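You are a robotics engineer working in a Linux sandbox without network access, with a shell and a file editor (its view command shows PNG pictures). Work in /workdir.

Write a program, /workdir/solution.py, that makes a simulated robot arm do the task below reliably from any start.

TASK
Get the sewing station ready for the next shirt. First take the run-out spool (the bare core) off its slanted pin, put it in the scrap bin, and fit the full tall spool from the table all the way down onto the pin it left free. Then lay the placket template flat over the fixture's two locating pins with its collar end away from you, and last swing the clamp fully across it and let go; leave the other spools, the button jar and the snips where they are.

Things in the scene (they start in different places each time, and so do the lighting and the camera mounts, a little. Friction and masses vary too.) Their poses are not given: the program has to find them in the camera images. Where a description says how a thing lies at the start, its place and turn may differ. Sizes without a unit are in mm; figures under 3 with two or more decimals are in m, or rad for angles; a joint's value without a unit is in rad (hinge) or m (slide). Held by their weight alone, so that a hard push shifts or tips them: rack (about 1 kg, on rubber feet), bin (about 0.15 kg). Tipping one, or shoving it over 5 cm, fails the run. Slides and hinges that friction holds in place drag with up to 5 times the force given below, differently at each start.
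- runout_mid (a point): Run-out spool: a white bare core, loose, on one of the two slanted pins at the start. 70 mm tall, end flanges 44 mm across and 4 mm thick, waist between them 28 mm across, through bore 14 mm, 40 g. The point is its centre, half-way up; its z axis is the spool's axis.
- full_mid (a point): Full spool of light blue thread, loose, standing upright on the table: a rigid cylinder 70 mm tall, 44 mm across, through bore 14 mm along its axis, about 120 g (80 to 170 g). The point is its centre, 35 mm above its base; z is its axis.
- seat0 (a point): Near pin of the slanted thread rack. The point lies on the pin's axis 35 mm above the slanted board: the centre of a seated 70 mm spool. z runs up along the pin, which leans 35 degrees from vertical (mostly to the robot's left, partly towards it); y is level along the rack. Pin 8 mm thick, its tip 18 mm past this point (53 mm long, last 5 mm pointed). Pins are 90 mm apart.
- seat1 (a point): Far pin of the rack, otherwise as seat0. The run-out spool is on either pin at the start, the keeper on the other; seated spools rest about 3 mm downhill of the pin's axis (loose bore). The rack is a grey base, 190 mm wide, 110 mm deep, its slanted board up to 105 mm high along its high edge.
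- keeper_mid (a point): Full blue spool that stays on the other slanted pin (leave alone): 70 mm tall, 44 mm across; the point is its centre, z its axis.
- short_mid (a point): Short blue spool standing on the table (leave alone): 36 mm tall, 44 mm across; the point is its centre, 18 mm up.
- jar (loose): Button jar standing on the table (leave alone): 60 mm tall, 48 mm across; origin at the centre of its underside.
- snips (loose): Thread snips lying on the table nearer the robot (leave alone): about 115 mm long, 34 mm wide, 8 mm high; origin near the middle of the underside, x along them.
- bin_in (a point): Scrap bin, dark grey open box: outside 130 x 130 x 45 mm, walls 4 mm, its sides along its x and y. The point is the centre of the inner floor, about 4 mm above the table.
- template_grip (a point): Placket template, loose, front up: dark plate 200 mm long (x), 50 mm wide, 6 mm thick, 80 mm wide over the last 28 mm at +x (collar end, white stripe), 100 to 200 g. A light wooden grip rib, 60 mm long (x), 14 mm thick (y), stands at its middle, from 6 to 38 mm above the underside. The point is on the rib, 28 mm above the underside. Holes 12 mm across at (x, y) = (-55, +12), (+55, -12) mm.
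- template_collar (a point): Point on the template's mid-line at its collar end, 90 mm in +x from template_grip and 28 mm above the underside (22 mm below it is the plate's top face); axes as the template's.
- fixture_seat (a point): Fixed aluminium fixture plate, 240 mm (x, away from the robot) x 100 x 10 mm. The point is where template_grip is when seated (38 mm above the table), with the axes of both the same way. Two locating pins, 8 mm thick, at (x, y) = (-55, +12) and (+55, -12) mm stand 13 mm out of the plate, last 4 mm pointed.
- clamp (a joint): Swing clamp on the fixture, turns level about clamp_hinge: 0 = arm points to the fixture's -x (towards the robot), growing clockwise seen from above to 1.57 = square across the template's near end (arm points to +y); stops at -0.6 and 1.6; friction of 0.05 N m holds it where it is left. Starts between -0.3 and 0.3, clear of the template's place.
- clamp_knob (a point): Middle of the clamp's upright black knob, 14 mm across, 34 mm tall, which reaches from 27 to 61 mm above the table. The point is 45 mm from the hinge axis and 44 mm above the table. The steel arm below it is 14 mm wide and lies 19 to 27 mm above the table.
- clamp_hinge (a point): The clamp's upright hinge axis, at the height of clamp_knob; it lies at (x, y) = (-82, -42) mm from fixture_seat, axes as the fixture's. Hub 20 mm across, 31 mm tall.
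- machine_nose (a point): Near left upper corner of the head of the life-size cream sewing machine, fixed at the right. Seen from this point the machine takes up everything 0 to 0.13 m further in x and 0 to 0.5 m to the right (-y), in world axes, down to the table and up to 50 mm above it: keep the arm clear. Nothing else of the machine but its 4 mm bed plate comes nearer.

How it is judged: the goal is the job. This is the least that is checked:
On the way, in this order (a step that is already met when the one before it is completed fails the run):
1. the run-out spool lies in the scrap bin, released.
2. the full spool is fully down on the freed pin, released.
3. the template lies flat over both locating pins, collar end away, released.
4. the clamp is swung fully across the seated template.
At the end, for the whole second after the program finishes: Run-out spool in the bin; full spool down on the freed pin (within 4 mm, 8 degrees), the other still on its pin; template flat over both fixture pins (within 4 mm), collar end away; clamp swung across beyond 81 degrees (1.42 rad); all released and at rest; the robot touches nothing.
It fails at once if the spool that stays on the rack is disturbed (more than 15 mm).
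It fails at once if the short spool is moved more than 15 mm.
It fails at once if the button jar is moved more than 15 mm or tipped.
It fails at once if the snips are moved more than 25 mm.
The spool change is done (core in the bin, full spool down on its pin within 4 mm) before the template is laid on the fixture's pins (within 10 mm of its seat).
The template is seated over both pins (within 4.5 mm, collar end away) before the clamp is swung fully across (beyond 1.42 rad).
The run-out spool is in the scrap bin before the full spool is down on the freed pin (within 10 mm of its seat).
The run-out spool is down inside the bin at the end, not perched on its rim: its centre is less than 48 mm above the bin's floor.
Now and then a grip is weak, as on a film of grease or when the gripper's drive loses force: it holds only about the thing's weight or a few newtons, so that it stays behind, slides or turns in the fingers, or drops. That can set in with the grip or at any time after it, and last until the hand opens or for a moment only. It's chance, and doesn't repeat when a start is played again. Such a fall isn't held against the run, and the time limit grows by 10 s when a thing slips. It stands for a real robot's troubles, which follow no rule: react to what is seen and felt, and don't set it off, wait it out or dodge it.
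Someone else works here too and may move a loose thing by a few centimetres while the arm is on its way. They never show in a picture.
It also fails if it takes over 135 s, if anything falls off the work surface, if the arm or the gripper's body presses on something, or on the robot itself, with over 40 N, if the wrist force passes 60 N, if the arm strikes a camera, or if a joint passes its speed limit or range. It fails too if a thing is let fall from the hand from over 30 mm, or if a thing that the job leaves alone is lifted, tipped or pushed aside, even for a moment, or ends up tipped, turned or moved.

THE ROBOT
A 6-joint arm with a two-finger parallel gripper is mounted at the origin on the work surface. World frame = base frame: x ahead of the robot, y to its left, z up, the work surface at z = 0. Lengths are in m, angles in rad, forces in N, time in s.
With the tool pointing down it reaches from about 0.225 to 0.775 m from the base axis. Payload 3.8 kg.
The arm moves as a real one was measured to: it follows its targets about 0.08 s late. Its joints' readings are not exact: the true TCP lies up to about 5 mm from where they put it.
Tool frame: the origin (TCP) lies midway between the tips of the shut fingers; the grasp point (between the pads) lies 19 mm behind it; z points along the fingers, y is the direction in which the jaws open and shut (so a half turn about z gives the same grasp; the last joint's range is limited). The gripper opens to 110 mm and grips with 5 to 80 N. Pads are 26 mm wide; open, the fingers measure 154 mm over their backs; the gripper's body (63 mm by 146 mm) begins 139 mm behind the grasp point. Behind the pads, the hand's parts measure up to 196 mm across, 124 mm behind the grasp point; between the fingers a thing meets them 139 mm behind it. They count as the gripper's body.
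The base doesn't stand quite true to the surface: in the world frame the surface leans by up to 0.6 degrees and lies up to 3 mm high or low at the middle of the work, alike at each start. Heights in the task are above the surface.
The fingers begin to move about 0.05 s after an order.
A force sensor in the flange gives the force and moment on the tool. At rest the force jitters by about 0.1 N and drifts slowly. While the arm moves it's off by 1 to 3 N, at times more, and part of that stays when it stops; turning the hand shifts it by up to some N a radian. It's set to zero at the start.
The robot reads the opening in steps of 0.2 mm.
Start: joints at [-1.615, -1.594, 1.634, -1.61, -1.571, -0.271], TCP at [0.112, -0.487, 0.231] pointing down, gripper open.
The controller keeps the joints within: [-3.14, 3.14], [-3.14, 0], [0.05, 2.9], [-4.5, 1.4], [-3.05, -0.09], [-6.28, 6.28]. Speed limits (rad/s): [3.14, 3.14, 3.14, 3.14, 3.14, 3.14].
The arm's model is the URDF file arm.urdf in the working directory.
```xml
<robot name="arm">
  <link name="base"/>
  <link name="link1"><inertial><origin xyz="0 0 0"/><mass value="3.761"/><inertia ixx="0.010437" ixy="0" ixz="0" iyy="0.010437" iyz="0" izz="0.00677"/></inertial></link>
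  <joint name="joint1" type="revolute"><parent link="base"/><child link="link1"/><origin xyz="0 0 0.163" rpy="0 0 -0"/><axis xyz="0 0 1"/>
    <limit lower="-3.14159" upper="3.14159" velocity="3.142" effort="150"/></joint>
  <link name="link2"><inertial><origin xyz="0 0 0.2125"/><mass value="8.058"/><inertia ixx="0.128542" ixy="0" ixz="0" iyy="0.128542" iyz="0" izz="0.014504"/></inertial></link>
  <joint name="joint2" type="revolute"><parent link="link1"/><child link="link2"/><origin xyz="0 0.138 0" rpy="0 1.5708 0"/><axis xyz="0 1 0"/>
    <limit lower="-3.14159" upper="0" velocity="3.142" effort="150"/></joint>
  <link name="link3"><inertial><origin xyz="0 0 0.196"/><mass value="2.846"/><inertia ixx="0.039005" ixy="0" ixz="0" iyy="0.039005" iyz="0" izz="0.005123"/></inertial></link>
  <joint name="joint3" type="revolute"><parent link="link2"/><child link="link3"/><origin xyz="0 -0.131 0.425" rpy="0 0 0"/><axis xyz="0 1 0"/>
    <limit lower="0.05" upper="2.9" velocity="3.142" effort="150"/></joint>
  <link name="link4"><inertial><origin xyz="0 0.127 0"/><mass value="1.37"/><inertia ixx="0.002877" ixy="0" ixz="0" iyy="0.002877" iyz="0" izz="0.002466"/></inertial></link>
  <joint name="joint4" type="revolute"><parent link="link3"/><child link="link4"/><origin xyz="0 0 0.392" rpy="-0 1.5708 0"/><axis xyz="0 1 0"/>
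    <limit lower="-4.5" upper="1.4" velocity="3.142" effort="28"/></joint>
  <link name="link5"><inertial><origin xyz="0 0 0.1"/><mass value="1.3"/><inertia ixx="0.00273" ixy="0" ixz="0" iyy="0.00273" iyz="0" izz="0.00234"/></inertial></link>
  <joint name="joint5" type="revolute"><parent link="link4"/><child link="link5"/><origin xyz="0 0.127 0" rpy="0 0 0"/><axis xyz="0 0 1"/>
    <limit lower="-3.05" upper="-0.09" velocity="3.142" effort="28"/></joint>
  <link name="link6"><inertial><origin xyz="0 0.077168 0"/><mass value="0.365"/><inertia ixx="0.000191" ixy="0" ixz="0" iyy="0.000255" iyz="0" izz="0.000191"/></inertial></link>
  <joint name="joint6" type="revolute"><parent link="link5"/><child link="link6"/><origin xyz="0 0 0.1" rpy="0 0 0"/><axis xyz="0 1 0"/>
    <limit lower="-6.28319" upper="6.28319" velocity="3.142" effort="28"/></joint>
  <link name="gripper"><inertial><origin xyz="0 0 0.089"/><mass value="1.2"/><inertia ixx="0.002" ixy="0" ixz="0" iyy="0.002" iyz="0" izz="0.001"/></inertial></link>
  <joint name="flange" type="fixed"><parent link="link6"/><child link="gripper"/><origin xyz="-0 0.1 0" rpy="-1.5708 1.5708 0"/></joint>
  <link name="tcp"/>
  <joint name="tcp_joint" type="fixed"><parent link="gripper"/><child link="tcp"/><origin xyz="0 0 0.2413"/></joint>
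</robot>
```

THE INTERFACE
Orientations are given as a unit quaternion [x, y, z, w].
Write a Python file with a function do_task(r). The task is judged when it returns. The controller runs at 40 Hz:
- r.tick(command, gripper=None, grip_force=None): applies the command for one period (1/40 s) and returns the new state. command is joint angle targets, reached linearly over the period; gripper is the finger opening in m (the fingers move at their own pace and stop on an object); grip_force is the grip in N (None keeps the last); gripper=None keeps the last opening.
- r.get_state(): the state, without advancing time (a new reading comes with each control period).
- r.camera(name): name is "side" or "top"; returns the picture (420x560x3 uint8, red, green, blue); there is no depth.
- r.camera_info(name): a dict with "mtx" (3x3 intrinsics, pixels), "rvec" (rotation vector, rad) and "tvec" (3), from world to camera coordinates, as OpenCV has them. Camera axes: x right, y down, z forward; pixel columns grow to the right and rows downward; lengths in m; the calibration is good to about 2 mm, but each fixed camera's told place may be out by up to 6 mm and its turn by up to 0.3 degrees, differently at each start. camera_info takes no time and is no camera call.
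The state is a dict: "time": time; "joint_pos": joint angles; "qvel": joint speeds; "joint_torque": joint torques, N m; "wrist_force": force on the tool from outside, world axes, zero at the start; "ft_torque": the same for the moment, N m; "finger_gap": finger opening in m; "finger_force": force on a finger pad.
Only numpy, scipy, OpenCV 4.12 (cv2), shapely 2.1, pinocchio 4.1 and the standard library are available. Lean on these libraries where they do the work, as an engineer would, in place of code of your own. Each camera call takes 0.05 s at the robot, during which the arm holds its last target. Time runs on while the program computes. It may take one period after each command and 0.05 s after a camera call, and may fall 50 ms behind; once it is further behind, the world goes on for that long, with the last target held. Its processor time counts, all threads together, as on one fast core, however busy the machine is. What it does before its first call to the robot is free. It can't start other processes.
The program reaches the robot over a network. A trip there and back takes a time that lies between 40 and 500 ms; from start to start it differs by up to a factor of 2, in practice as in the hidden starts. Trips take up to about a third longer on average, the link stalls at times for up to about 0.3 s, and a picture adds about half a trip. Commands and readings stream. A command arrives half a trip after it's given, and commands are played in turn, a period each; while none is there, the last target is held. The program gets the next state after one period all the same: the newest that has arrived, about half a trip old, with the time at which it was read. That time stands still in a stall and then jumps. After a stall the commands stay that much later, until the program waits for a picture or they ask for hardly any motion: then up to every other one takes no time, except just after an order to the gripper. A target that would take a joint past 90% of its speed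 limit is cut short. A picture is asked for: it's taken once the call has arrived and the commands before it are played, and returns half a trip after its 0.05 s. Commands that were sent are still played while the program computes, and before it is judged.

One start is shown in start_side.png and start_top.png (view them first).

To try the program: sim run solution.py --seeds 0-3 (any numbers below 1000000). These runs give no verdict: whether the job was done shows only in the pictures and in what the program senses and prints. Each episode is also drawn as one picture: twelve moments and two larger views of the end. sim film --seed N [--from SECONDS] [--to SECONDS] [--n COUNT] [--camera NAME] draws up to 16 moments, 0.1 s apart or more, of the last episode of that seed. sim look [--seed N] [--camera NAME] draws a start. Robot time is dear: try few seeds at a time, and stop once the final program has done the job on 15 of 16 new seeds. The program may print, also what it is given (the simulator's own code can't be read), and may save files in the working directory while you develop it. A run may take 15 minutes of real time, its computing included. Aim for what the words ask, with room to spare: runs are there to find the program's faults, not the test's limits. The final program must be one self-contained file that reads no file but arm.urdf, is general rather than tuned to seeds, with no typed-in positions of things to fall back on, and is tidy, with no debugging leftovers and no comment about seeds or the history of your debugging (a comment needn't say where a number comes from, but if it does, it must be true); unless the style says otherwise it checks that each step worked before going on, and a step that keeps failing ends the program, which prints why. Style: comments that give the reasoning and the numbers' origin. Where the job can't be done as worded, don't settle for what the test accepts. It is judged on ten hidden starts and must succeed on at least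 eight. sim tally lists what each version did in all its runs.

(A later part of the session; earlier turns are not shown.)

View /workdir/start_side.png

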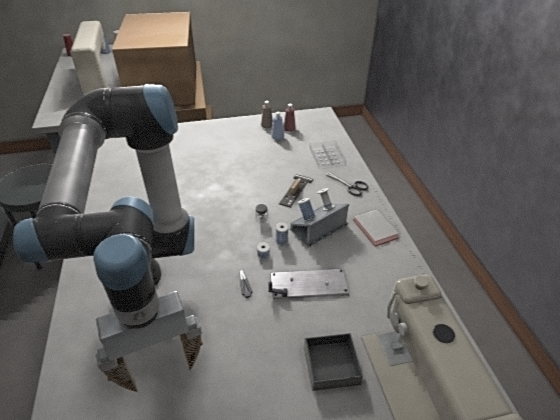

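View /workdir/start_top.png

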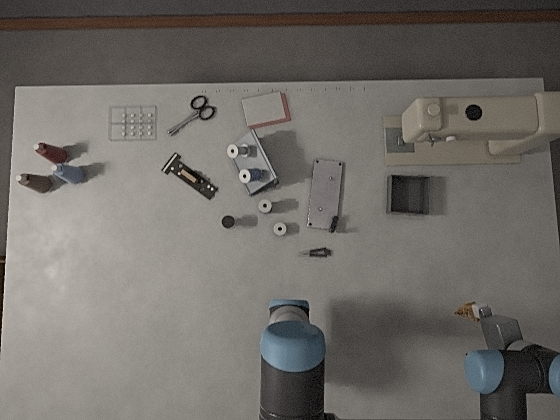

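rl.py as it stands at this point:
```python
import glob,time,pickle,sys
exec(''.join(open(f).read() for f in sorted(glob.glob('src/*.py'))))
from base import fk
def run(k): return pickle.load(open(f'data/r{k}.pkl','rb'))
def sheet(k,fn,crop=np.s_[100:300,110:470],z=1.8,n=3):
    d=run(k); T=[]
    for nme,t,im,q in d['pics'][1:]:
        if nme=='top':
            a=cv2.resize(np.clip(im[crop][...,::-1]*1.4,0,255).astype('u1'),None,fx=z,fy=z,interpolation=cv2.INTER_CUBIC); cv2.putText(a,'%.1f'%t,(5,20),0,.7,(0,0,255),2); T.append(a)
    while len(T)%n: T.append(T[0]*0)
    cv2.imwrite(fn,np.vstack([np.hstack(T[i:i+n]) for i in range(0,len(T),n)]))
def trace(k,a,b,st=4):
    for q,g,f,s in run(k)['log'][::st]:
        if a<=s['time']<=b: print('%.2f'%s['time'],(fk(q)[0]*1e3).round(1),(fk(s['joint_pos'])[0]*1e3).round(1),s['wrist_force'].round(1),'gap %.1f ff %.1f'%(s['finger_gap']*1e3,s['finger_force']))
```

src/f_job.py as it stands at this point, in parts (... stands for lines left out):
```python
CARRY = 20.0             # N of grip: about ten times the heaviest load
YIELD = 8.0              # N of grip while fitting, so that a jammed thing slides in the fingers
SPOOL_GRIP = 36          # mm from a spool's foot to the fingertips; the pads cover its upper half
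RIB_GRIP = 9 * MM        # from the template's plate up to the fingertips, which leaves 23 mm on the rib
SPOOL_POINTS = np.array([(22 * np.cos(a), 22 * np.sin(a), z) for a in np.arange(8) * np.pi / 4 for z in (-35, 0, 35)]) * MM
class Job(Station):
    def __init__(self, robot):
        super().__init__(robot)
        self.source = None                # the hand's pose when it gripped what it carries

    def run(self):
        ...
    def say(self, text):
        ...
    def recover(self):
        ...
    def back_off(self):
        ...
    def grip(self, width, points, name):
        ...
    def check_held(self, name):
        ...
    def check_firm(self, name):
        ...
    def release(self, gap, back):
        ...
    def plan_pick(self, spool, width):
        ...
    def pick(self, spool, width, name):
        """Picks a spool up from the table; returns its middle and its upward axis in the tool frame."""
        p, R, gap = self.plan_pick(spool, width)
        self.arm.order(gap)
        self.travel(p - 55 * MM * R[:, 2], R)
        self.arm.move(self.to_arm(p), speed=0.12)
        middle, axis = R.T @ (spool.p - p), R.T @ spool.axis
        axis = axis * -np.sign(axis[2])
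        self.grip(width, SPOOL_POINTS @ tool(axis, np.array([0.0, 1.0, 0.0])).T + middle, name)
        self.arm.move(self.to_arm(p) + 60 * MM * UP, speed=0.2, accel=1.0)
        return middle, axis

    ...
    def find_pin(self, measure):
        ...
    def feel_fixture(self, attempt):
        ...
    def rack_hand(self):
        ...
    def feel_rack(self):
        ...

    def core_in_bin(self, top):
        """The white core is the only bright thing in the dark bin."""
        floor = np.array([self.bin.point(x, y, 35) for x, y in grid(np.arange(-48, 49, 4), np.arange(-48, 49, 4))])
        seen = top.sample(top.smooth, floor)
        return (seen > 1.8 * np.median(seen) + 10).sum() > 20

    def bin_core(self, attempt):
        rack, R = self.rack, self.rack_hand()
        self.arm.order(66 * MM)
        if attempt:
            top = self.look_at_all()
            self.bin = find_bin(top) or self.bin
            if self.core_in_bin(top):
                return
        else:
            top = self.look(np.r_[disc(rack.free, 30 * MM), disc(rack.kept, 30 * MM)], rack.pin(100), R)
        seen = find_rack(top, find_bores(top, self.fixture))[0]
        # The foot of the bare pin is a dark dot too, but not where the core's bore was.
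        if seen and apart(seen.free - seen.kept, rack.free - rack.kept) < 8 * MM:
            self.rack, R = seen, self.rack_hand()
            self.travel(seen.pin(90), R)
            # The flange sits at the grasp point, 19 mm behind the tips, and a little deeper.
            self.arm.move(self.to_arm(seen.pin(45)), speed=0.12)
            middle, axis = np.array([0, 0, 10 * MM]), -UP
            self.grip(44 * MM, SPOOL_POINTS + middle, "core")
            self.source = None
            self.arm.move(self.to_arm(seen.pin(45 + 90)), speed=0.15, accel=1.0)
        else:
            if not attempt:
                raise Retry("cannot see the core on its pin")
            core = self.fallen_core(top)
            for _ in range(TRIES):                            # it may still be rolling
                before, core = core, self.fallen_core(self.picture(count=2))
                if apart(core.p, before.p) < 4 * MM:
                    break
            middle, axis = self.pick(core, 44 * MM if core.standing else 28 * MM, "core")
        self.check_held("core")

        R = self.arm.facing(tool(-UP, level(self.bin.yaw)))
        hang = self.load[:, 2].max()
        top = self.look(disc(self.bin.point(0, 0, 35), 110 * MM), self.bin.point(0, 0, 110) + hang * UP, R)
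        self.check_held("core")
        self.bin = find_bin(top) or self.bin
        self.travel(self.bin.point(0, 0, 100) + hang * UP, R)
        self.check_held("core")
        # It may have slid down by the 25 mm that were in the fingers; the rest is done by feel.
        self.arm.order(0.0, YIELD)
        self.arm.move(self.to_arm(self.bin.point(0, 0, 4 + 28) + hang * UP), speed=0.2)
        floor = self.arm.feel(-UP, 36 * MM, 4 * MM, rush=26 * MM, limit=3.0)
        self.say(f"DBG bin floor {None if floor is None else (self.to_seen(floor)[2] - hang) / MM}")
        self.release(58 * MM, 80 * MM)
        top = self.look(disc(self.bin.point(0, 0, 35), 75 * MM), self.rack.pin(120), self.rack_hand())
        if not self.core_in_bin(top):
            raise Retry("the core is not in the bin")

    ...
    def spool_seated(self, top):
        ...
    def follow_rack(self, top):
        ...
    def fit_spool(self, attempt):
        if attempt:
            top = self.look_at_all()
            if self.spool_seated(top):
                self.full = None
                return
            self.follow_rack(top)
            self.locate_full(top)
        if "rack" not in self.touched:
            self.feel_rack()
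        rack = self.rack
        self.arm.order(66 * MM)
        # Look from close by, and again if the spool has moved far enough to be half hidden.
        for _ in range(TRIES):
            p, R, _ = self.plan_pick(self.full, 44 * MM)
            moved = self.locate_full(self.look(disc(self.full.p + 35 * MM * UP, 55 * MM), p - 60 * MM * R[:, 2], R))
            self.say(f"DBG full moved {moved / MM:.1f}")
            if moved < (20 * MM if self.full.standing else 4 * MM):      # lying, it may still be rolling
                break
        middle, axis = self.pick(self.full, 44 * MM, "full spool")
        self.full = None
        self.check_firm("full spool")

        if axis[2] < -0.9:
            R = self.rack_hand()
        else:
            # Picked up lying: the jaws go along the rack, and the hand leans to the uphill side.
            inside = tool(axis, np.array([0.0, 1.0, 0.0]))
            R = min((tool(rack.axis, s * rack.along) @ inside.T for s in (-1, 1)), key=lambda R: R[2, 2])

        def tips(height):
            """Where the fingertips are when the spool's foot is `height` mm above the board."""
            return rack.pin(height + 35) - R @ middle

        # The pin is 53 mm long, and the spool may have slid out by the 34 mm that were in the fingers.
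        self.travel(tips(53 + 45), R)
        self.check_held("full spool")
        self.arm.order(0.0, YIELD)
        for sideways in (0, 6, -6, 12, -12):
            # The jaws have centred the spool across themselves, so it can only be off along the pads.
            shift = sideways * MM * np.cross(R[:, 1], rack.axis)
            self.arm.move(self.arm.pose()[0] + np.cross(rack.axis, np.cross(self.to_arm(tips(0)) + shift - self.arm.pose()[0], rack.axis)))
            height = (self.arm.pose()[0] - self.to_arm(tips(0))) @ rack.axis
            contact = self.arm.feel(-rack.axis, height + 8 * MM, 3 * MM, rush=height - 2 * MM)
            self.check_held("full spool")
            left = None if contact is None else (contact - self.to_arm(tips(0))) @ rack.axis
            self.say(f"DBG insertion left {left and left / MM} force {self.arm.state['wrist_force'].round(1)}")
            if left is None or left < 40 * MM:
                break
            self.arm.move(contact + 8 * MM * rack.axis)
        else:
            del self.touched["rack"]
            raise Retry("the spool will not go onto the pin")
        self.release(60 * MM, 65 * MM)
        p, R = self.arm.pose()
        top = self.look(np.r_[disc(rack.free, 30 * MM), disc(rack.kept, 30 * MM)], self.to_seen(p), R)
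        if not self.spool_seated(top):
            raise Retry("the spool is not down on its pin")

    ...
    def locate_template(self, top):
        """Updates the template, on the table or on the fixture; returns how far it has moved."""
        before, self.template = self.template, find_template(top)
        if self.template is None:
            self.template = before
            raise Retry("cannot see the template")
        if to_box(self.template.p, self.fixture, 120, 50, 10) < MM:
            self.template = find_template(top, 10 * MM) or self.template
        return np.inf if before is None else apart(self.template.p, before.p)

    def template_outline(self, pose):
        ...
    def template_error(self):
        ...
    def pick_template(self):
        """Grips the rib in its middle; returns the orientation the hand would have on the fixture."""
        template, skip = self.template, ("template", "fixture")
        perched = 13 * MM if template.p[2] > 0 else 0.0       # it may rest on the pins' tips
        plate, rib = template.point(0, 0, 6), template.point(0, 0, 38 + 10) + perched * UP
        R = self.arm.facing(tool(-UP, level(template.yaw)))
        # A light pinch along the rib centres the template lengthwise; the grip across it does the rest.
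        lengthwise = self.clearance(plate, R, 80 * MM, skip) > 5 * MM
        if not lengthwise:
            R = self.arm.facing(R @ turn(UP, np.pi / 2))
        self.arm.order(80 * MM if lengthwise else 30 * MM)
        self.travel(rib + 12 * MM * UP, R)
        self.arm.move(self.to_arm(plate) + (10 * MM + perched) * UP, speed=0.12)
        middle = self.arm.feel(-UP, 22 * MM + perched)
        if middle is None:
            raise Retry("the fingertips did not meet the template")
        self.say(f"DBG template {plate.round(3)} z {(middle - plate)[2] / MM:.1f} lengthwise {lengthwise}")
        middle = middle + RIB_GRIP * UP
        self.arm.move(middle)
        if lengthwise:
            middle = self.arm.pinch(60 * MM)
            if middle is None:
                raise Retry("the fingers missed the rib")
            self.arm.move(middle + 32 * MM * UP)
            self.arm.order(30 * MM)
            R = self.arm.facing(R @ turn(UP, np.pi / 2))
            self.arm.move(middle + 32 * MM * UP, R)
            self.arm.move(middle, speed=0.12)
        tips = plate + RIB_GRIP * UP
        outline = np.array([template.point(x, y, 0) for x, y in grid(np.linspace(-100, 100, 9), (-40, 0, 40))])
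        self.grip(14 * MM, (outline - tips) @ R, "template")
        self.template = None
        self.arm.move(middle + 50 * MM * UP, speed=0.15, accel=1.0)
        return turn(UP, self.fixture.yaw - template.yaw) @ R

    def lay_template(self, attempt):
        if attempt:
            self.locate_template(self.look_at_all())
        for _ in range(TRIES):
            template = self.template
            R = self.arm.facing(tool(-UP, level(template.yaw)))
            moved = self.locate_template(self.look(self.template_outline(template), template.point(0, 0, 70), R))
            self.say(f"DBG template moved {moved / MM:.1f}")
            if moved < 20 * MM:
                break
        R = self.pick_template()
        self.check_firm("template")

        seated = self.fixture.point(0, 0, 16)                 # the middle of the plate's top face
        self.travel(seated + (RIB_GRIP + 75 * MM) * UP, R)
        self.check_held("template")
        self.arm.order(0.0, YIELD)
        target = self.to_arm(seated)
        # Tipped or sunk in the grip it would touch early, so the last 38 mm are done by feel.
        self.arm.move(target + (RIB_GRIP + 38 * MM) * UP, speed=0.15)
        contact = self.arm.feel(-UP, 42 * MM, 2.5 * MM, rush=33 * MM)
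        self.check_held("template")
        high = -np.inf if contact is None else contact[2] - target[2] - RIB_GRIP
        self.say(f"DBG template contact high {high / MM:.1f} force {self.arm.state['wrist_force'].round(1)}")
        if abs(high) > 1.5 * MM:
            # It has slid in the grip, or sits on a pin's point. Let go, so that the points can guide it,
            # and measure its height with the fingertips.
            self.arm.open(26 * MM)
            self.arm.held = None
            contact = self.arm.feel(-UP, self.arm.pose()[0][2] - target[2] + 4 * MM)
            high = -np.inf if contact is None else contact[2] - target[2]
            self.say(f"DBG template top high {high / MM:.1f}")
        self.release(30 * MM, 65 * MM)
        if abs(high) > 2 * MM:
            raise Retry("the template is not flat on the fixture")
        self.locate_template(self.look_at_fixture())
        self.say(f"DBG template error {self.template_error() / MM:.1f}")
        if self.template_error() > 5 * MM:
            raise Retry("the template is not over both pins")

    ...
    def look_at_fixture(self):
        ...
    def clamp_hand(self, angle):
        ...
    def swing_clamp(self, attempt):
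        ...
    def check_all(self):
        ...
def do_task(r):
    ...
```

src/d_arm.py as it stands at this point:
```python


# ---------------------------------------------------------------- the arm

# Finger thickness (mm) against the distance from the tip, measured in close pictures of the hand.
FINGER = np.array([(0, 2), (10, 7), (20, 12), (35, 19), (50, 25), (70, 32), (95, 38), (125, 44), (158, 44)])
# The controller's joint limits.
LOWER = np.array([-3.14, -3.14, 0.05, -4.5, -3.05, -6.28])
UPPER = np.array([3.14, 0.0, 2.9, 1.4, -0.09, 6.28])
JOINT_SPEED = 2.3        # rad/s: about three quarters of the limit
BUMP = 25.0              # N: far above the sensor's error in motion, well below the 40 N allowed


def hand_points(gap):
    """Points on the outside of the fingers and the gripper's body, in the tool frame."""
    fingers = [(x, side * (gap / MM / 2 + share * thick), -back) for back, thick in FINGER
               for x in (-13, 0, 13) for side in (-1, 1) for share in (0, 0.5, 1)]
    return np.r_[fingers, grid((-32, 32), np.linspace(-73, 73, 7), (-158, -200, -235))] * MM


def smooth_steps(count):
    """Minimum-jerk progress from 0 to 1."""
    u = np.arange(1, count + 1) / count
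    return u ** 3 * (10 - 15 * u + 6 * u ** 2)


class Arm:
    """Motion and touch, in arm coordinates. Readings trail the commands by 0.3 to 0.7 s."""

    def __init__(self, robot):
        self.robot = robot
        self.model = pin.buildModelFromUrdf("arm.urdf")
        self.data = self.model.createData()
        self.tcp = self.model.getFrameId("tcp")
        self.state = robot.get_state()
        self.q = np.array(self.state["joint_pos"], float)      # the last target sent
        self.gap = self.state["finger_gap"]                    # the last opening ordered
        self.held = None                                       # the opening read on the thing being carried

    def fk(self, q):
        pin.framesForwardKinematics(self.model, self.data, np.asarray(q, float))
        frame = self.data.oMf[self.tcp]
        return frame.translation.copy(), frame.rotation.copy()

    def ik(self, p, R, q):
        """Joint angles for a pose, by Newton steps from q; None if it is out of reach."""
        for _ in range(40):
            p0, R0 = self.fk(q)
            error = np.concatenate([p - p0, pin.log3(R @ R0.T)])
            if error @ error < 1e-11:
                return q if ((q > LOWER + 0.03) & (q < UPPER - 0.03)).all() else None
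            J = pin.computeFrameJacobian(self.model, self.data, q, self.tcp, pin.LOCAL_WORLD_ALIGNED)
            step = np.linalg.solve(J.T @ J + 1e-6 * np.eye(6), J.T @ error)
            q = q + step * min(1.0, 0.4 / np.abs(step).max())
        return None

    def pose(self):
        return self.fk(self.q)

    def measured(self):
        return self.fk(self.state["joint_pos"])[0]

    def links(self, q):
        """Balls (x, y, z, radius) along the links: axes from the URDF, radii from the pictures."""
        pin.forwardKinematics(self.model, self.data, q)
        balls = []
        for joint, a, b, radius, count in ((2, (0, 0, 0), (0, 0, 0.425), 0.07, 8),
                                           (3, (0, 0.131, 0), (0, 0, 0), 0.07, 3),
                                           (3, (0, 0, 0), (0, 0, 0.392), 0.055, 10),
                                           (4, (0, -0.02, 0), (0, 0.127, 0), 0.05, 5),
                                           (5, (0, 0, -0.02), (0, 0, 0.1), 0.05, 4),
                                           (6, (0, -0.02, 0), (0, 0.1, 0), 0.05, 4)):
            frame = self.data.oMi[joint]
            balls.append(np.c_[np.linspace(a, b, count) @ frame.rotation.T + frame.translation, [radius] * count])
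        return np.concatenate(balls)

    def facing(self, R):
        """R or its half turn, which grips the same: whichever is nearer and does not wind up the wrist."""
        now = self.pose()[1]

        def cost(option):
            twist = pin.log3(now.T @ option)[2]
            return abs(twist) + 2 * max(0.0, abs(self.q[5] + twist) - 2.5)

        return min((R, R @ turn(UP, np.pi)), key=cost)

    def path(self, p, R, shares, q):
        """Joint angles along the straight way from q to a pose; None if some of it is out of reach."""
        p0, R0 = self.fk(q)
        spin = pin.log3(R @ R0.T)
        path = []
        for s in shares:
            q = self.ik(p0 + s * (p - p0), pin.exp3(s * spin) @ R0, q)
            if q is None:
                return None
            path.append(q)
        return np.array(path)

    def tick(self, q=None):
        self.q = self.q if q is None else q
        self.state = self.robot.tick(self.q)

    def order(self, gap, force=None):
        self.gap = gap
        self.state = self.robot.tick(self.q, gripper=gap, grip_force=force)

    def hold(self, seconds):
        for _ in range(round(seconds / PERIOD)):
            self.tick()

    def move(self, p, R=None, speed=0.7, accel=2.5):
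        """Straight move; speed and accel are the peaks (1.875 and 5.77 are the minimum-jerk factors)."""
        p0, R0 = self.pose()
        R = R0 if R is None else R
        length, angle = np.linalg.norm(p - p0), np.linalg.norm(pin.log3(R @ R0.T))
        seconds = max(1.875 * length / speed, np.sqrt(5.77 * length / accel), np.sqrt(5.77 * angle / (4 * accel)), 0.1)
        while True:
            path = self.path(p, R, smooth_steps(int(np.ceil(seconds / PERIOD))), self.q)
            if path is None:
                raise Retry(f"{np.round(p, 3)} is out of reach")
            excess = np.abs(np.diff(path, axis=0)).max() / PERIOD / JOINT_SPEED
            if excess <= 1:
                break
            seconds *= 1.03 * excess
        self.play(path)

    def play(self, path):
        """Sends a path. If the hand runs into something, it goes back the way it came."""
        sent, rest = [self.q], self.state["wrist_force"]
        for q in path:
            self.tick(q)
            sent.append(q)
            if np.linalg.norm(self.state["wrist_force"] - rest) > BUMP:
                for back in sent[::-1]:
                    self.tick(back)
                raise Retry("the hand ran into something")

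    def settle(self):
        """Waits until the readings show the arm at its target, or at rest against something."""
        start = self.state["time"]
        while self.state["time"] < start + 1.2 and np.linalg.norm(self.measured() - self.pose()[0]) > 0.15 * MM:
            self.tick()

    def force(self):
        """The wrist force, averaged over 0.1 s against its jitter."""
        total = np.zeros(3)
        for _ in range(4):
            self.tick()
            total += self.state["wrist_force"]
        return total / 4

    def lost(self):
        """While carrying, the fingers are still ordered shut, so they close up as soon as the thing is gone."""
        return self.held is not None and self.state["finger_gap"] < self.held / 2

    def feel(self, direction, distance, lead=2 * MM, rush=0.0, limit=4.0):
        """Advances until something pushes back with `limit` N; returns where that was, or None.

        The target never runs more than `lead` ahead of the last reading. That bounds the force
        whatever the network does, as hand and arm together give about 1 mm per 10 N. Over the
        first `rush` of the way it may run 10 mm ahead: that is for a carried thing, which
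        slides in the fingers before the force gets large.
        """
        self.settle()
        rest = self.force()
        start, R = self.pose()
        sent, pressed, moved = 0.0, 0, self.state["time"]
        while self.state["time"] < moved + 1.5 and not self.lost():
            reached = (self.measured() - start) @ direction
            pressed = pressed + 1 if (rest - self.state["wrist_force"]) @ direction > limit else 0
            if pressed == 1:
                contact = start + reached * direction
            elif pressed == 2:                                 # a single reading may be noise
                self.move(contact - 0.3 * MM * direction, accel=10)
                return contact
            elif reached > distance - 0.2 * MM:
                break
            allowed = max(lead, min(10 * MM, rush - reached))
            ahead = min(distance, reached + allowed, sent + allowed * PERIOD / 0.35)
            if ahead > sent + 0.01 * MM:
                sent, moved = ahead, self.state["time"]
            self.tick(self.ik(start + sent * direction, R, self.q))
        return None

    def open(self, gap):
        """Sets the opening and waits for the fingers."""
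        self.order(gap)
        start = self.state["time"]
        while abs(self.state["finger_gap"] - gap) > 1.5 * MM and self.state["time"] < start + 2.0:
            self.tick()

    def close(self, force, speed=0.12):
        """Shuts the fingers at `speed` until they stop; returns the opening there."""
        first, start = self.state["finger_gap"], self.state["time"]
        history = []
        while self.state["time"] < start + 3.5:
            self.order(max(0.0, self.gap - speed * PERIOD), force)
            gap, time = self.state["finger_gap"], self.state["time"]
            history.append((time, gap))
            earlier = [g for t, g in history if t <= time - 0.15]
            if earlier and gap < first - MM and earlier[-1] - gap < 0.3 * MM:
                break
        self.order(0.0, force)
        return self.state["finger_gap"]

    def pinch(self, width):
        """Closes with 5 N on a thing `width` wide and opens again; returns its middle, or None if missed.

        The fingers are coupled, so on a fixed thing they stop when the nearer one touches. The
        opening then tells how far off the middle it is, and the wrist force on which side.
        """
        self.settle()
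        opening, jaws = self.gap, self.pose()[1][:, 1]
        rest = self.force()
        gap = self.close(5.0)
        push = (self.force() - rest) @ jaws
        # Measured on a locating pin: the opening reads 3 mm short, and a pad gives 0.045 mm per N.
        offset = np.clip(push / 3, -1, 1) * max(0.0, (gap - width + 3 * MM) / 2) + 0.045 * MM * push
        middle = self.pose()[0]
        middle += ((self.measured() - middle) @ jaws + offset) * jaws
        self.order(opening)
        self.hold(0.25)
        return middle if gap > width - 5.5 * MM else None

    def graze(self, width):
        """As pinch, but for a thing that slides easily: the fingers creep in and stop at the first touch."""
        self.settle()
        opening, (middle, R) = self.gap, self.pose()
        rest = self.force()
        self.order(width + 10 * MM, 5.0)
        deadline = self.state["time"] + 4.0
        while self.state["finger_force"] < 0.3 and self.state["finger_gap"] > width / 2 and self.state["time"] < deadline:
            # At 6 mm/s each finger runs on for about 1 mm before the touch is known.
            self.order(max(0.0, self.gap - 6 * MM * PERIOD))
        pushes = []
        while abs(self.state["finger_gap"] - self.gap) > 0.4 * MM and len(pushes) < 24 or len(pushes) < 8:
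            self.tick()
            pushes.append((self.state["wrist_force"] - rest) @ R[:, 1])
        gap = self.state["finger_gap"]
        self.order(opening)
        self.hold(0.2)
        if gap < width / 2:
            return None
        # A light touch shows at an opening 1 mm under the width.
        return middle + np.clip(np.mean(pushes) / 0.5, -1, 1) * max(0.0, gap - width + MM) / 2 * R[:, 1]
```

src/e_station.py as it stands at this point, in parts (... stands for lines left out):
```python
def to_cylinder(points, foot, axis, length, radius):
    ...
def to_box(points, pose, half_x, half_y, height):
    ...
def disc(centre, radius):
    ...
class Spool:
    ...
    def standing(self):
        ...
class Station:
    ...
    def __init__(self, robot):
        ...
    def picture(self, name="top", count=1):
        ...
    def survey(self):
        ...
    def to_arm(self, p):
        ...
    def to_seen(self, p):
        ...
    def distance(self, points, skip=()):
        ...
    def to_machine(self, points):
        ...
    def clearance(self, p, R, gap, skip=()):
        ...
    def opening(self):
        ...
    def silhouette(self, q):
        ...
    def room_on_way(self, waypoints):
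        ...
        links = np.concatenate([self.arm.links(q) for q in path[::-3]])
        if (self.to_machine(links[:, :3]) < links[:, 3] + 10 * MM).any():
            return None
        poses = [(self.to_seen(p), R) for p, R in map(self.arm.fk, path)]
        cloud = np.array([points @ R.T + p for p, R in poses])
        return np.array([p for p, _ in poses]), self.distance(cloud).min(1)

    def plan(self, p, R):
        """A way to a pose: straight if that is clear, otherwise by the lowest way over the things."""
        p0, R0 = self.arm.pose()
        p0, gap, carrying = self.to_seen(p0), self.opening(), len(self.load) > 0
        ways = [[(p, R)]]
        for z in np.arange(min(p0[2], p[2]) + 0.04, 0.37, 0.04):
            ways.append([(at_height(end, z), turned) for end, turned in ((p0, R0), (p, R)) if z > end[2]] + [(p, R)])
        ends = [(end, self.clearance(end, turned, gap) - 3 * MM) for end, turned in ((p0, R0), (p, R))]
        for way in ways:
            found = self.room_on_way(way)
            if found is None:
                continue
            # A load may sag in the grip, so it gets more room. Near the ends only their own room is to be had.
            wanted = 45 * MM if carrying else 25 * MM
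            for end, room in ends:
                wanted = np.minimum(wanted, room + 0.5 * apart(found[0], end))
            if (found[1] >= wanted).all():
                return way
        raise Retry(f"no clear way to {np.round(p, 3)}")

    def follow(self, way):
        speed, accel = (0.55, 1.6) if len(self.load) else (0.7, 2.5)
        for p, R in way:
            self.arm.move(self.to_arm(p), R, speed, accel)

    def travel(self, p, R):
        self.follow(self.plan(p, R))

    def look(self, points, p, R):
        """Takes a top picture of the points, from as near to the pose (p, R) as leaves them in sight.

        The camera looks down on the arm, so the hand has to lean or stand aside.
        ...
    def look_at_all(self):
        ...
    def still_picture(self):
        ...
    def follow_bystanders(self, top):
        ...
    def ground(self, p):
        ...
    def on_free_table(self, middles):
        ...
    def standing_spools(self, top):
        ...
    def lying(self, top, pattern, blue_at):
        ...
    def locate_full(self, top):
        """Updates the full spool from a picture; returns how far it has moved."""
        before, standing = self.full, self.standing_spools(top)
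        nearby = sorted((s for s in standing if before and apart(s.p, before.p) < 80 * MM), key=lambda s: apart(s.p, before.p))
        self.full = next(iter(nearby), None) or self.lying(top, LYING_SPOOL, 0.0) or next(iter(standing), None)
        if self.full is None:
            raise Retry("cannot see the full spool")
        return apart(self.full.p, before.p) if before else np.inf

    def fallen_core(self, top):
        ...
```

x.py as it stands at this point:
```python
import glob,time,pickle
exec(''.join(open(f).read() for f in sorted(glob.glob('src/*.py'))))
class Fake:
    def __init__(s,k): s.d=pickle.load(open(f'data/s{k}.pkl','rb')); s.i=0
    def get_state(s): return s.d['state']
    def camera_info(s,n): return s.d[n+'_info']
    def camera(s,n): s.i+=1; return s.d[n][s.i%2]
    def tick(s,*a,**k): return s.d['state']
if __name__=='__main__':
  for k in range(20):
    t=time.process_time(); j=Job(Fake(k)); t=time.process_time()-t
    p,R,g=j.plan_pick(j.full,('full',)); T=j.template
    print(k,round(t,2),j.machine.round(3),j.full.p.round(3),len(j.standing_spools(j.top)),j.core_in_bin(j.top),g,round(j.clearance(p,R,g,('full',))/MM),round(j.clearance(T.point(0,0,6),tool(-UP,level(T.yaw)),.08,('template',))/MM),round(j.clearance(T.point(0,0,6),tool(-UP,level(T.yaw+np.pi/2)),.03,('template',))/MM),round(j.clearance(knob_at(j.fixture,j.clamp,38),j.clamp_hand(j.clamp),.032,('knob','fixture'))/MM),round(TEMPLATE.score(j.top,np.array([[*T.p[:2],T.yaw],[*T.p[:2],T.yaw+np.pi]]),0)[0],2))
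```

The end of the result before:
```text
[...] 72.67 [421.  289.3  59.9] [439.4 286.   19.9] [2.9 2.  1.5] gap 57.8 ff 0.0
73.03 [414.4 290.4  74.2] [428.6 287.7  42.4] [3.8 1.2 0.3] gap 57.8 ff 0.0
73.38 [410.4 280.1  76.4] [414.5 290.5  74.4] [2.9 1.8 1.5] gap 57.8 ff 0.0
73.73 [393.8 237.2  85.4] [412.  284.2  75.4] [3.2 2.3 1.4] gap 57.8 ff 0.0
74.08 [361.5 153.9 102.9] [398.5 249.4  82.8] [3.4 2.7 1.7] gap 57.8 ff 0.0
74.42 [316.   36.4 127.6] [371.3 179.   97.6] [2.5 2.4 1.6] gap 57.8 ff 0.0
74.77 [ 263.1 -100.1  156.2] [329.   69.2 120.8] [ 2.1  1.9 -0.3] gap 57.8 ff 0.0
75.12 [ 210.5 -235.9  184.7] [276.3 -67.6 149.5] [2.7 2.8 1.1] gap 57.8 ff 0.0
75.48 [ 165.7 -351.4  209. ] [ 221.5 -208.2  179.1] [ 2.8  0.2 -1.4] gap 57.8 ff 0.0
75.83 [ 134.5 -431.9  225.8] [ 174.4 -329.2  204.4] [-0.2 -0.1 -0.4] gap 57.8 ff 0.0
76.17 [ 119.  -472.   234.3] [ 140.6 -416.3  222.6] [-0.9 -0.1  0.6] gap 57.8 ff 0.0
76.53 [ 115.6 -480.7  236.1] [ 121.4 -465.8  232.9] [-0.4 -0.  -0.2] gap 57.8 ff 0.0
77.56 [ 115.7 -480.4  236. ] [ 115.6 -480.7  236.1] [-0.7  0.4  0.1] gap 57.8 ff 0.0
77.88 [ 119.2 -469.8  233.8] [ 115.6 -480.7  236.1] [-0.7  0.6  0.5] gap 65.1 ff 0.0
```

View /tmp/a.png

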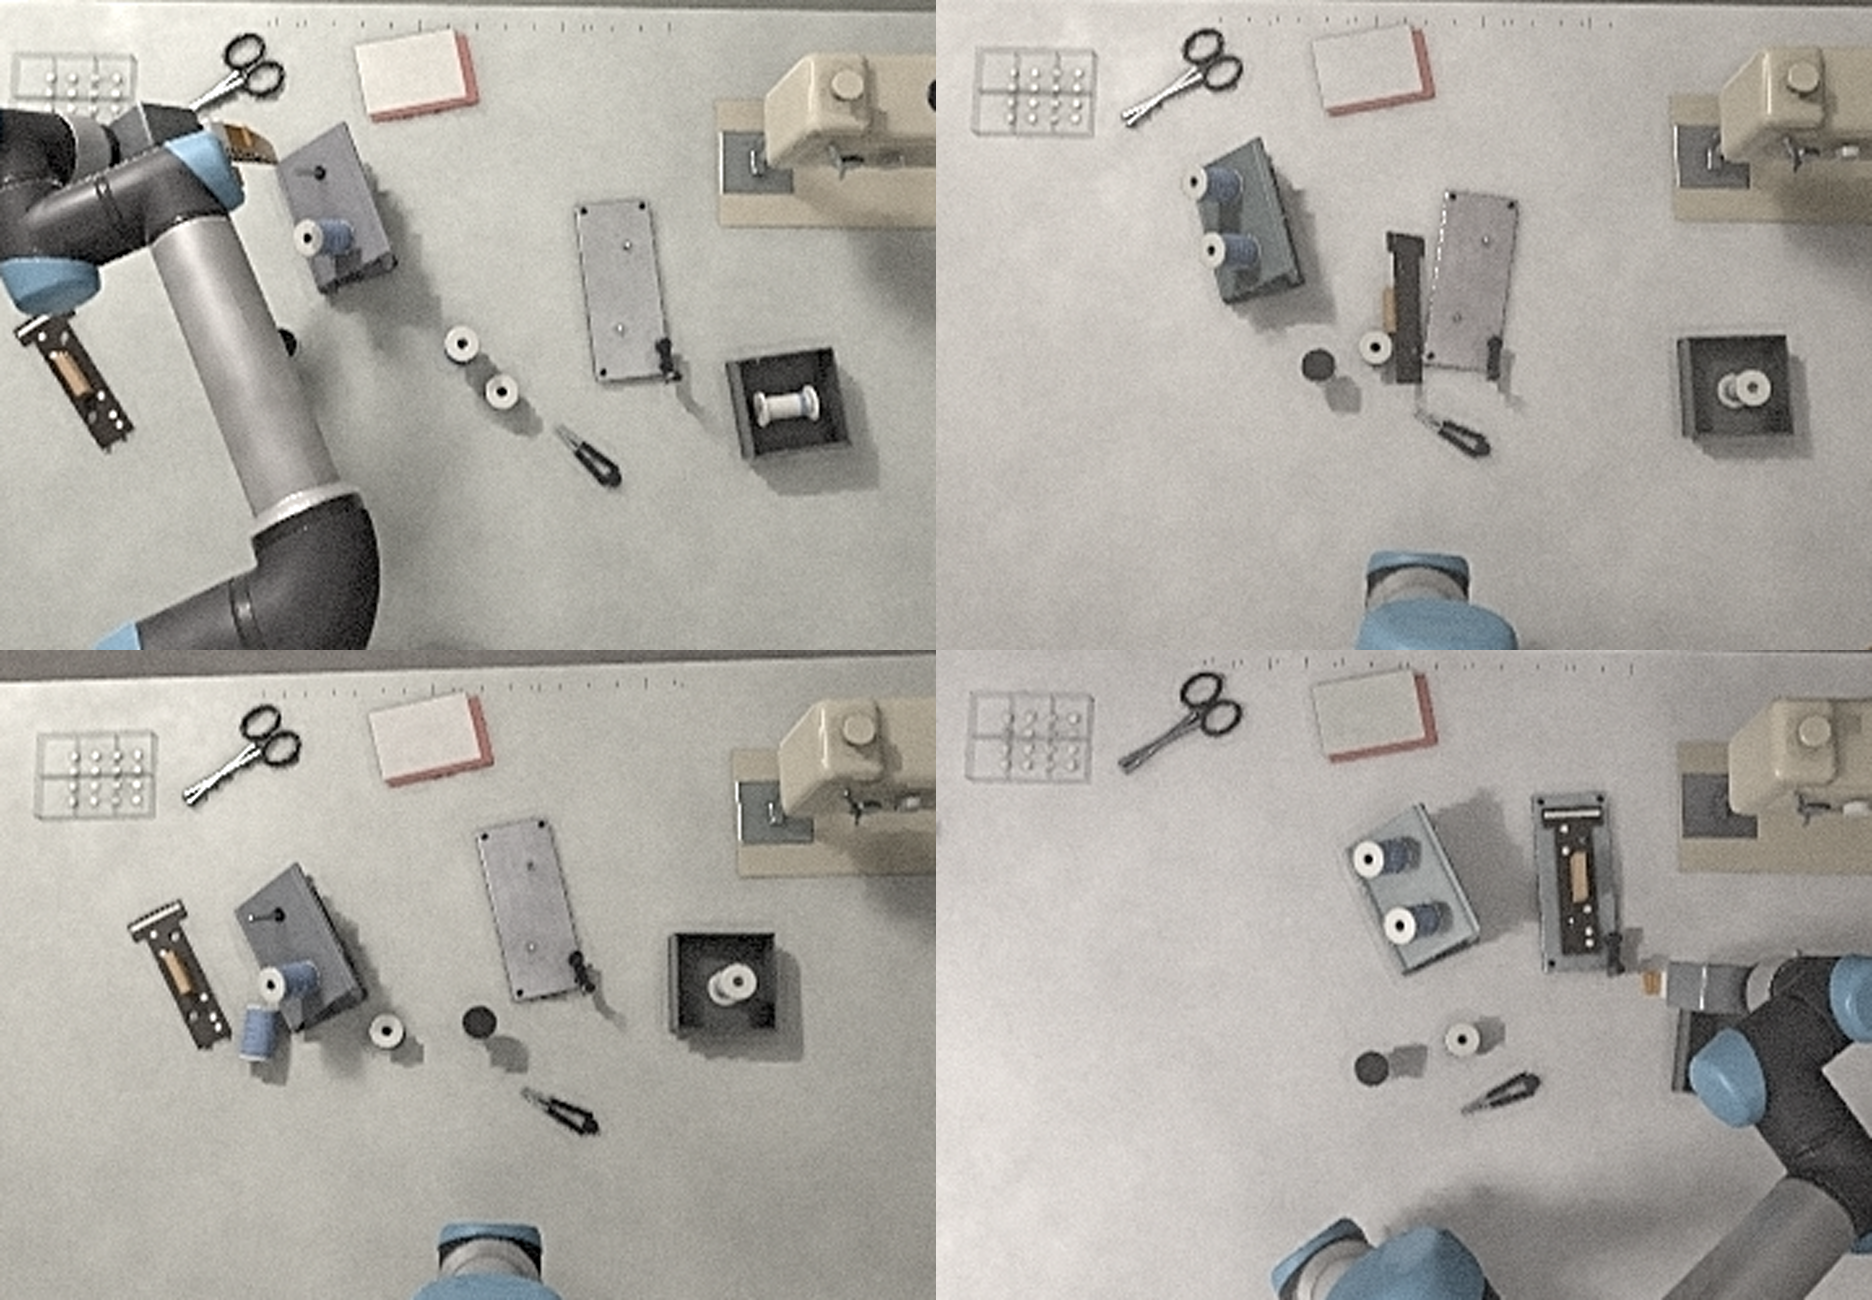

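```bash
cd /workdir; python - <<'E'
exec(open('ed.py').read())
rep(J,"axis = axis * -np.sign(axis[2])","axis = -axis if axis[2] > 0 else axis")
sub(A,"    def path(","    def tick",'''    def path(self, p, R, shares, q):
        """Joint angles along the way from q to a pose; None if some of it is out of reach.

        The way is straight, except that a long one bends round the base, near which the joints would race.
        """
        p0, R0 = self.fk(q)
        spin = pin.log3(R @ R0.T)
        middle = at_height((p0 + p) / 2, 0.0)
        bend = unit(middle) * max(0.0, min(0.45, np.hypot(*p0[:2]), np.hypot(*p[:2])) - np.linalg.norm(middle))
        path = []
        for s in shares:
            q = self.ik(p0 + s * (p - p0) + 4 * s * (1 - s) * bend, pin.exp3(s * spin) @ R0, q)
            if q is None:
                return None
            path.append(q)
        return np.array(path)

''')
sub(S,"    def plan(","    def follow(",'''    def plan(self, p, R):
        """A way to a pose: straight if that is clear, otherwise the lowest one over the things."""
        p0, R0 = self.arm.pose()
        p0, gap = self.to_seen(p0), self.opening()
        ends = [(end, self.clearance(end, turned, gap) - 3 * MM) for end, turned in ((p0, R0), (p, R))]
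        # From under the rack's overhang the way begins with a step aside.
        aside = max(disc(p0, 45 * MM)[1:], key=lambda spot: self.clearance(spot + 30 * MM * UP, R0, gap))
        tightest = (5 * MM, None)
        for start, opening in ((p0, []), (aside, [(aside, R0)])):
            for z in np.arange(min(p0[2], p[2]), 0.37, 0.04):
                over = [(at_height(end, z), turned) for end, turned in ((start, R0), (p, R)) if z > end[2]]
                way = opening + over + [(p, R)]
                found = self.room_on_way(way)
                if found is None:
                    continue
                # A load may sag in the grip, so it gets more room. Near the ends only their own room is to be had.
                wanted = 45 * MM if len(self.load) else 25 * MM
                for end, room in ends:
                    wanted = np.minimum(wanted, room + 0.5 * apart(found[0], end))
                if (found[1] >= wanted).all():
                    return way
                tightest = max(tightest, (found[1].min() - z / 100, way), key=lambda option: option[0])
        if tightest[1] is None:
            raise Retry(f"no clear way to {np.round(p, 3)}")
        return tightest[1]

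''')
# retries look near by first
sub(J,"        self.arm.order(66 * MM)\n        if attempt:\n            top = self.look_at_all()\n            self.bin","            self.travel(seen.pin(90), R)",'''        self.arm.order(66 * MM)
        seen = None
        if not self.core_left_rack:
            seen = self.core_on_pin(self.look(self.rack_faces(), rack.pin(100), R))
        if seen is None:
            top = self.look_at_all()
            self.bin = find_bin(top) or self.bin
            if self.core_in_bin(top):
                return
            seen = self.core_on_pin(top)
        if seen is not None:
            self.rack = seen
            R = self.rack_hand()
''')
rep(J,'''            if not attempt:
                raise Retry("cannot see the core on its pin")
''','')
rep(J,'''"core")
        self.check_held("core")

''','''"core")
        self.check_held("core")
        self.core_left_rack = True

''')
rep(J,"    def bin_core",'''    def rack_faces(self):
        return np.r_[disc(self.rack.free, 30 * MM), disc(self.rack.kept, 30 * MM)]

    def core_on_pin(self, top):
        """The rack as it is seen now, or None if the core is not on it."""
        seen = find_rack(top, find_bores(top, self.fixture))[0]
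        # The foot of the bare pin is a dark dot too, but not where the core's bore was.
        return seen if seen and apart(seen.free - seen.kept, self.rack.free - self.rack.kept) < 8 * MM else None

    def bin_core''')
rep(J,"self.look(np.r_[disc(rack.free, 30 * MM), disc(rack.kept, 30 * MM)], self.to_seen","self.look(self.rack_faces(), self.to_seen")
rep(J,'''what it carries
''','''what it carries
        self.core_left_rack = False
''')
rep(J,'''        self.full = None
        self.check_firm("full spool")''','''        self.check_firm("full spool")
        self.full = None                  # from here on a fall could leave it anywhere''')
rep(J,'''        if attempt:
            top = self.look_at_all()
            if self.spool_seated(top):
                self.full = None
                return''','''        if self.full is None:
            top = self.look_at_all()
            if self.spool_seated(top):
                return''')
rep(J,'''        self.template = None
        self.arm.move(middle + 50''','''        self.arm.move(middle + 50''')
rep(J,'''        self.check_firm("template")''','''        self.check_firm("template")
        self.template = None''')
rep(J,'''        if attempt:
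            self.locate_template(self.look_at_all())''','''        if self.template is None:
            self.locate_template(self.look_at_all())''')
rep(J,'''            self.template = before
''','')
rep(J,'''        if abs(high) > 2 * MM:
            raise Retry("the template is not flat on the fixture")
        self.locate_template(self.look_at_fixture())
''','''        self.locate_template(self.look_at_fixture())
        if abs(high) > 2 * MM:
            raise Retry("the template is not flat on the fixture")
''')
E
cat > dry2.py <<'E'
"""Kinematic dry run of all plans on shuffled layouts (no simulator)."""
from rl import *
exec(open('x.py').read().split("if __name__")[0])
import copy,io,contextlib
base=[Job(Fake(k)) for k in range(20)]
class Kin:
    def __init__(s): s.st=dict(time=0,joint_pos=np.array([-1.615,-1.594,1.634,-1.61,-1.571,-.271]),wrist_force=np.zeros(3),finger_gap=.11,finger_force=20); s.Q=[]; s.w=0
    def get_state(s): return s.st
    def tick(s,q,gripper=None,grip_force=None):
        s.st=dict(s.st,time=s.st['time']+.025,joint_pos=q); s.Q.append(q)
        if gripper is not None: s.st['finger_gap']=max(gripper,s.w)
        return s.st
def trial(seed):
    g=np.random.default_rng(seed); j=copy.copy(base[seed%20]); r=Kin(); j.arm=a=Arm(r); j.touched={}
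    for it in range(1000):
        for n in('fixture','bin','rack','template'): setattr(j,n,getattr(base[g.integers(20)],n))
        j.template=Flat(j.template.p+np.r_[g.uniform(-.02,.02,2),0],g.uniform(-1.25,1.25)); j.fixture=Flat(j.fixture.p+np.r_[g.uniform(-.015,.015,2),0],g.uniform(-.2,.2))
        P=[np.array([g.uniform(.33,.58),g.uniform(-.04,.35),0]) for _ in range(3)]; j.short,j.jar=P[:2]; j.full=Spool(P[2]+.035*UP,UP); j.clamp=g.uniform(-.3,.3)
        ok=all(j.distance(p+.005*UP,(n,))>.022+.02 for p,n in zip(P,('short','jar','full')))
        ok=ok and j.distance(j.template_outline(j.template),('template',)).min()>0.0
        ok=ok and j.distance(np.array([j.fixture.point(x,y,3) for x,y in grid(np.linspace(-135,135,8),(-70,0,65))]),('fixture','knob')).min()>0
        if ok: break
    else: return None
    T0=j.template; st={}
    j.still_picture=lambda:(a.hold(.6),j.top)[1]
    def feel(d,dist,*x,**k): a.move(a.pose()[0]+d*(dist-.006)); a.hold(2); return a.pose()[0]+(d*.002 if abs(dist-.042)<1e-6 else 0)
    a.feel=feel; a.pinch=a.graze=lambda w:a.pose()[0]
    def grip(w,pts,name): r.w=w; a.order(0); j.load,a.held,j.source=pts,w,a.pose(); r.w=0
    j.grip=grip; a.lost=lambda:False; og=a.order
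    def order(gap,force=None):
        r.w=(a.held or r.w) if gap==0 else 0; og(gap,force)
    a.order=order
    def close(f): r.w=.0115; a.order(0); r.w=0; return .0115
    a.close=close
    j.core_on_pin=lambda t:j.rack; j.core_in_bin=lambda t:True; j.spool_seated=lambda t:True; j.locate_full=lambda t:0
    def lt(t):
        if j.template is None: j.template=Flat(j.fixture.point(0,0,10),j.fixture.yaw)
        return 0
    j.locate_template=lt; j.follow_bystanders=lambda t:None
    globals()['find_bin']=lambda t:None
    n=[0]; la=j.look_at_all
    def laa(): n[0]+=1; return la()
    j.look_at_all=laa
    of=j.follow; mins=[]
    def follow(w): mins.append(j.room_on_way(w)[1].min()); of(w)
    j.follow=follow
    j.feel_fixture0=j.feel_fixture
    def ff(k): j.feel_fixture0(k); p,e=j.touched['fixture']; j.touched['fixture']=(p,e*0)
    j.feel_fixture=ff
    o=io.StringIO(); t=time.process_time()
    with contextlib.redirect_stdout(o):
        try: j.run()
        except (Failed,Retry) as e: print('STOP',e)
    bad=[l for l in o.getvalue().splitlines() if 'done' not in l and 'DBG' not in l and 'ready' not in l]
    Q=np.array(r.Q); return dict(seed=seed,t=round(r.st['time'],1),cpu=round(time.process_time()-t,1),bad=bad[:2],parks=n[0],room=round(min(mins)/MM),q6=np.abs(Q[:,5]).max().round(1),v=(np.abs(np.diff(Q,axis=0)).max()*40).round(2),q3=Q[:,2].min().round(2),q5=(Q[:,4].min().round(2),Q[:,4].max().round(2)),lw='lengthwise True' in o.getvalue(),q4=(Q[:,3].min().round(2),Q[:,3].max().round(2)))
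from multiprocessing import Pool
R=[x for x in Pool(4).map(trial,range(int(sys.argv[1]))) if x]
print(len(R))
for k in('t','cpu','parks','room','q6','v','q3','q5','q4','lw'): print(k,np.percentile(np.array([x[k] for x in R],float),[0,5,50,95,100],axis=0).T.round(2).tolist())
for x in R:
    if x['bad']: print(x['seed'],x['bad'])
E
time python dry2.py 200; python -c "
from rl import *
trace(17,115.5,117.3,2)"
```

```text
200
t [57.8, 58.6, 61.45, 64.4, 65.7]
cpu [0.7, 0.7, 0.8, 0.9, 1.0]
parks [1.0, 1.0, 1.0, 1.0, 1.0]
room [9.0, 16.0, 22.0, 22.0, 22.0]
q6 [2.5, 2.7, 3.0, 4.2, 4.3]
v [2.26, 2.26, 2.26, 2.29, 2.3]
q3 [0.66, 0.73, 1.08, 1.27, 1.36]
q5 [[-2.18, -2.18, -2.18, -2.17, -2.16], [-1.5, -1.43, -1.15, -1.07, -1.07]]
q4 [[-2.79, -2.79, -2.39, -2.17, -2.09], [-1.59, -1.57, -1.49, -1.25, -1.18]]
lw [1.0, 1.0, 1.0, 1.0, 1.0]
115.53 [ 618.6 -218.5   34.3] [ 618.4 -218.4   35.7] [-1.3 -2.5 -0.4] gap 13.3 ff 8.0
115.58 [ 618.6 -218.5   34. ] [ 618.5 -218.5   35.7] [-1.7 -2.1 -0.3] gap 13.3 ff 8.0
115.62 [ 618.6 -218.5   33.6] [ 618.5 -218.5   35.7] [-1.5 -2.2 -0.3] gap 13.3 ff 8.0
115.66 [ 618.6 -218.5   33.2] [ 618.5 -218.5   35.7] [-1.6 -2.2 -0.4] gap 13.3 ff 8.0
115.72 [ 618.6 -218.5   33.2] [ 618.5 -218.5   35.7] [-1.8 -2.3 -0.3] gap 13.3 ff 8.0
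115.77 [ 618.6 -218.5   33.2] [ 618.5 -218.5   35.7] [-1.8 -2.3 -0. ] gap 13.3 ff 8.0
115.82 [ 618.6 -218.5   33.1] [ 618.5 -218.5   35.4] [-1.9 -2.  -0.3] gap 13.3 ff 8.0
115.88 [ 618.6 -218.5   32.8] [ 618.5 -218.5   35. ] [-1.8 -1.8 -0.3] gap 13.3 ff 8.0
115.92 [ 618.6 -218.5   32.4] [ 618.5 -218.5   34.7] [-1.7 -1.7 -0.4] gap 13.3 ff 8.0
115.97 [ 618.6 -218.5   32.1] [ 618.5 -218.5   34.3] [-2.  -1.8 -0.5] gap 13.3 ff 8.0
116.03 [ 618.6 -218.5   31.7] [ 618.5 -218.5   34. ] [-1.6 -1.5 -0. ] gap 13.3 ff 8.0
116.08 [ 618.6 -218.5   31.3] [ 618.5 -218.5   33.6] [-2.3 -1.4  2.7] gap 13.3 ff 8.0
116.12 [ 618.6 -218.5   31.1] [ 618.6 -218.5   33.6] [-2.7 -1.1  4.9] gap 13.3 ff 8.0
116.16 [ 618.6 -218.5   32.5] [ 618.7 -218.6   33.5] [-2.6 -1.2  5.1] gap 13.3 ff 8.0
116.22 [ 618.6 -218.5   33.9] [ 618.7 -218.6   33.5] [-2.6 -1.5  5. ] gap 13.3 ff 8.0
116.28 [ 618.6 -218.5   33.9] [ 618.7 -218.6   33.5] [-3.4 -1.1  7.1] gap 13.3 ff 8.0
116.31 [ 618.6 -218.5   33.9] [ 618.8 -218.6   33.4] [-3.5 -1.1  8.6] gap 13.3 ff 8.0
116.38 [ 618.6 -218.5   33.9] [ 618.9 -218.7   33.3] [-4.2 -0.5 12.7] gap 13.3 ff 8.0
116.42 [ 618.6 -218.5   33.9] [ 619.  -218.8   33.2] [-4.5 -0.3 14.2] gap 13.3 ff 8.0
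116.47 [ 618.6 -218.5   33.9] [ 619.1 -218.8   33.1] [-4.8  0.1 16.6] gap 13.3 ff 8.0
116.53 [ 618.6 -218.5   33.9] [ 619.2 -218.9   32.9] [-5.5  0.2 18.5] gap 13.3 ff 8.0
116.58 [ 618.6 -218.5   33.9] [ 619.1 -218.8   33. ] [-4.3 -0.4 15.6] gap 13.3 ff 8.0
116.62 [ 618.6 -218.5   33.9] [ 619.  -218.7   33.6] [-1.3 -1.8 -0.7] gap 13.3 ff 8.0
116.68 [ 618.6 -218.5   33.9] [ 618.6 -218.5   33.9] [-1.4 -2.  -0.3] gap 13.3 ff 8.0
116.72 [ 618.6 -218.5   33.9] [ 618.6 -218.5   33.9] [-1.2 -1.8 -0.7] gap 13.3 ff 8.0
116.78 [ 618.6 -218.5   33.9] [ 618.6 -218.5   33.9] [-1.5 -2.1 -0.8] gap 13.3 ff 8.0
116.82 [ 618.6 -218.5   33.9] [ 618.5 -218.5   33.9] [-1.3 -1.8 -1. ] gap 13.3 ff 8.0
116.88 [ 618.6 -218.5   33.9] [ 618.5 -218.5   33.8] [-1.4 -1.6 -0.7] gap 13.3 ff 8.0
116.91 [ 618.6 -218.5   33.9] [ 618.5 -218.5   33.8] [-1.3 -1.8 -0.6] gap 13.3 ff 8.0
116.97 [ 618.6 -218.5   33.9] [ 618.5 -218.5   33.8] [-1.2 -1.7 -0.6] gap 13.3 ff 8.0
117.02 [ 618.6 -218.5   33.9] [ 618.5 -218.5   33.8] [-1.4 -1.9 -0.8] gap 13.3 ff 8.0
117.08 [ 618.6 -218.5   33.9] [ 618.5 -218.5   33.8] [-1.3 -1.8 -0.8] gap 13.3 ff 8.0
117.12 [ 618.6 -218.5   33.9] [ 618.5 -218.5   33.8] [-1.4 -2.  -0.8] gap 13.9 ff 2.3
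117.17 [ 618.6 -218.5   33.9] [ 618.6 -218.5   33.9] [-1.5 -1.9  0.5] gap 21.2 ff 0.0
117.22 [ 618.6 -218.5   33.9] [ 618.6 -218.5   33.9] [-1.4 -1.8  0.1] gap 24.4 ff 0.0
117.28 [ 618.6 -218.5   33.9] [ 618.6 -218.5   33.9] [-1.5 -1.8  0.1] gap 25.6 ff 0.0

real	0m46.252s
user	2m42.321s
sys	0m0.542s
```

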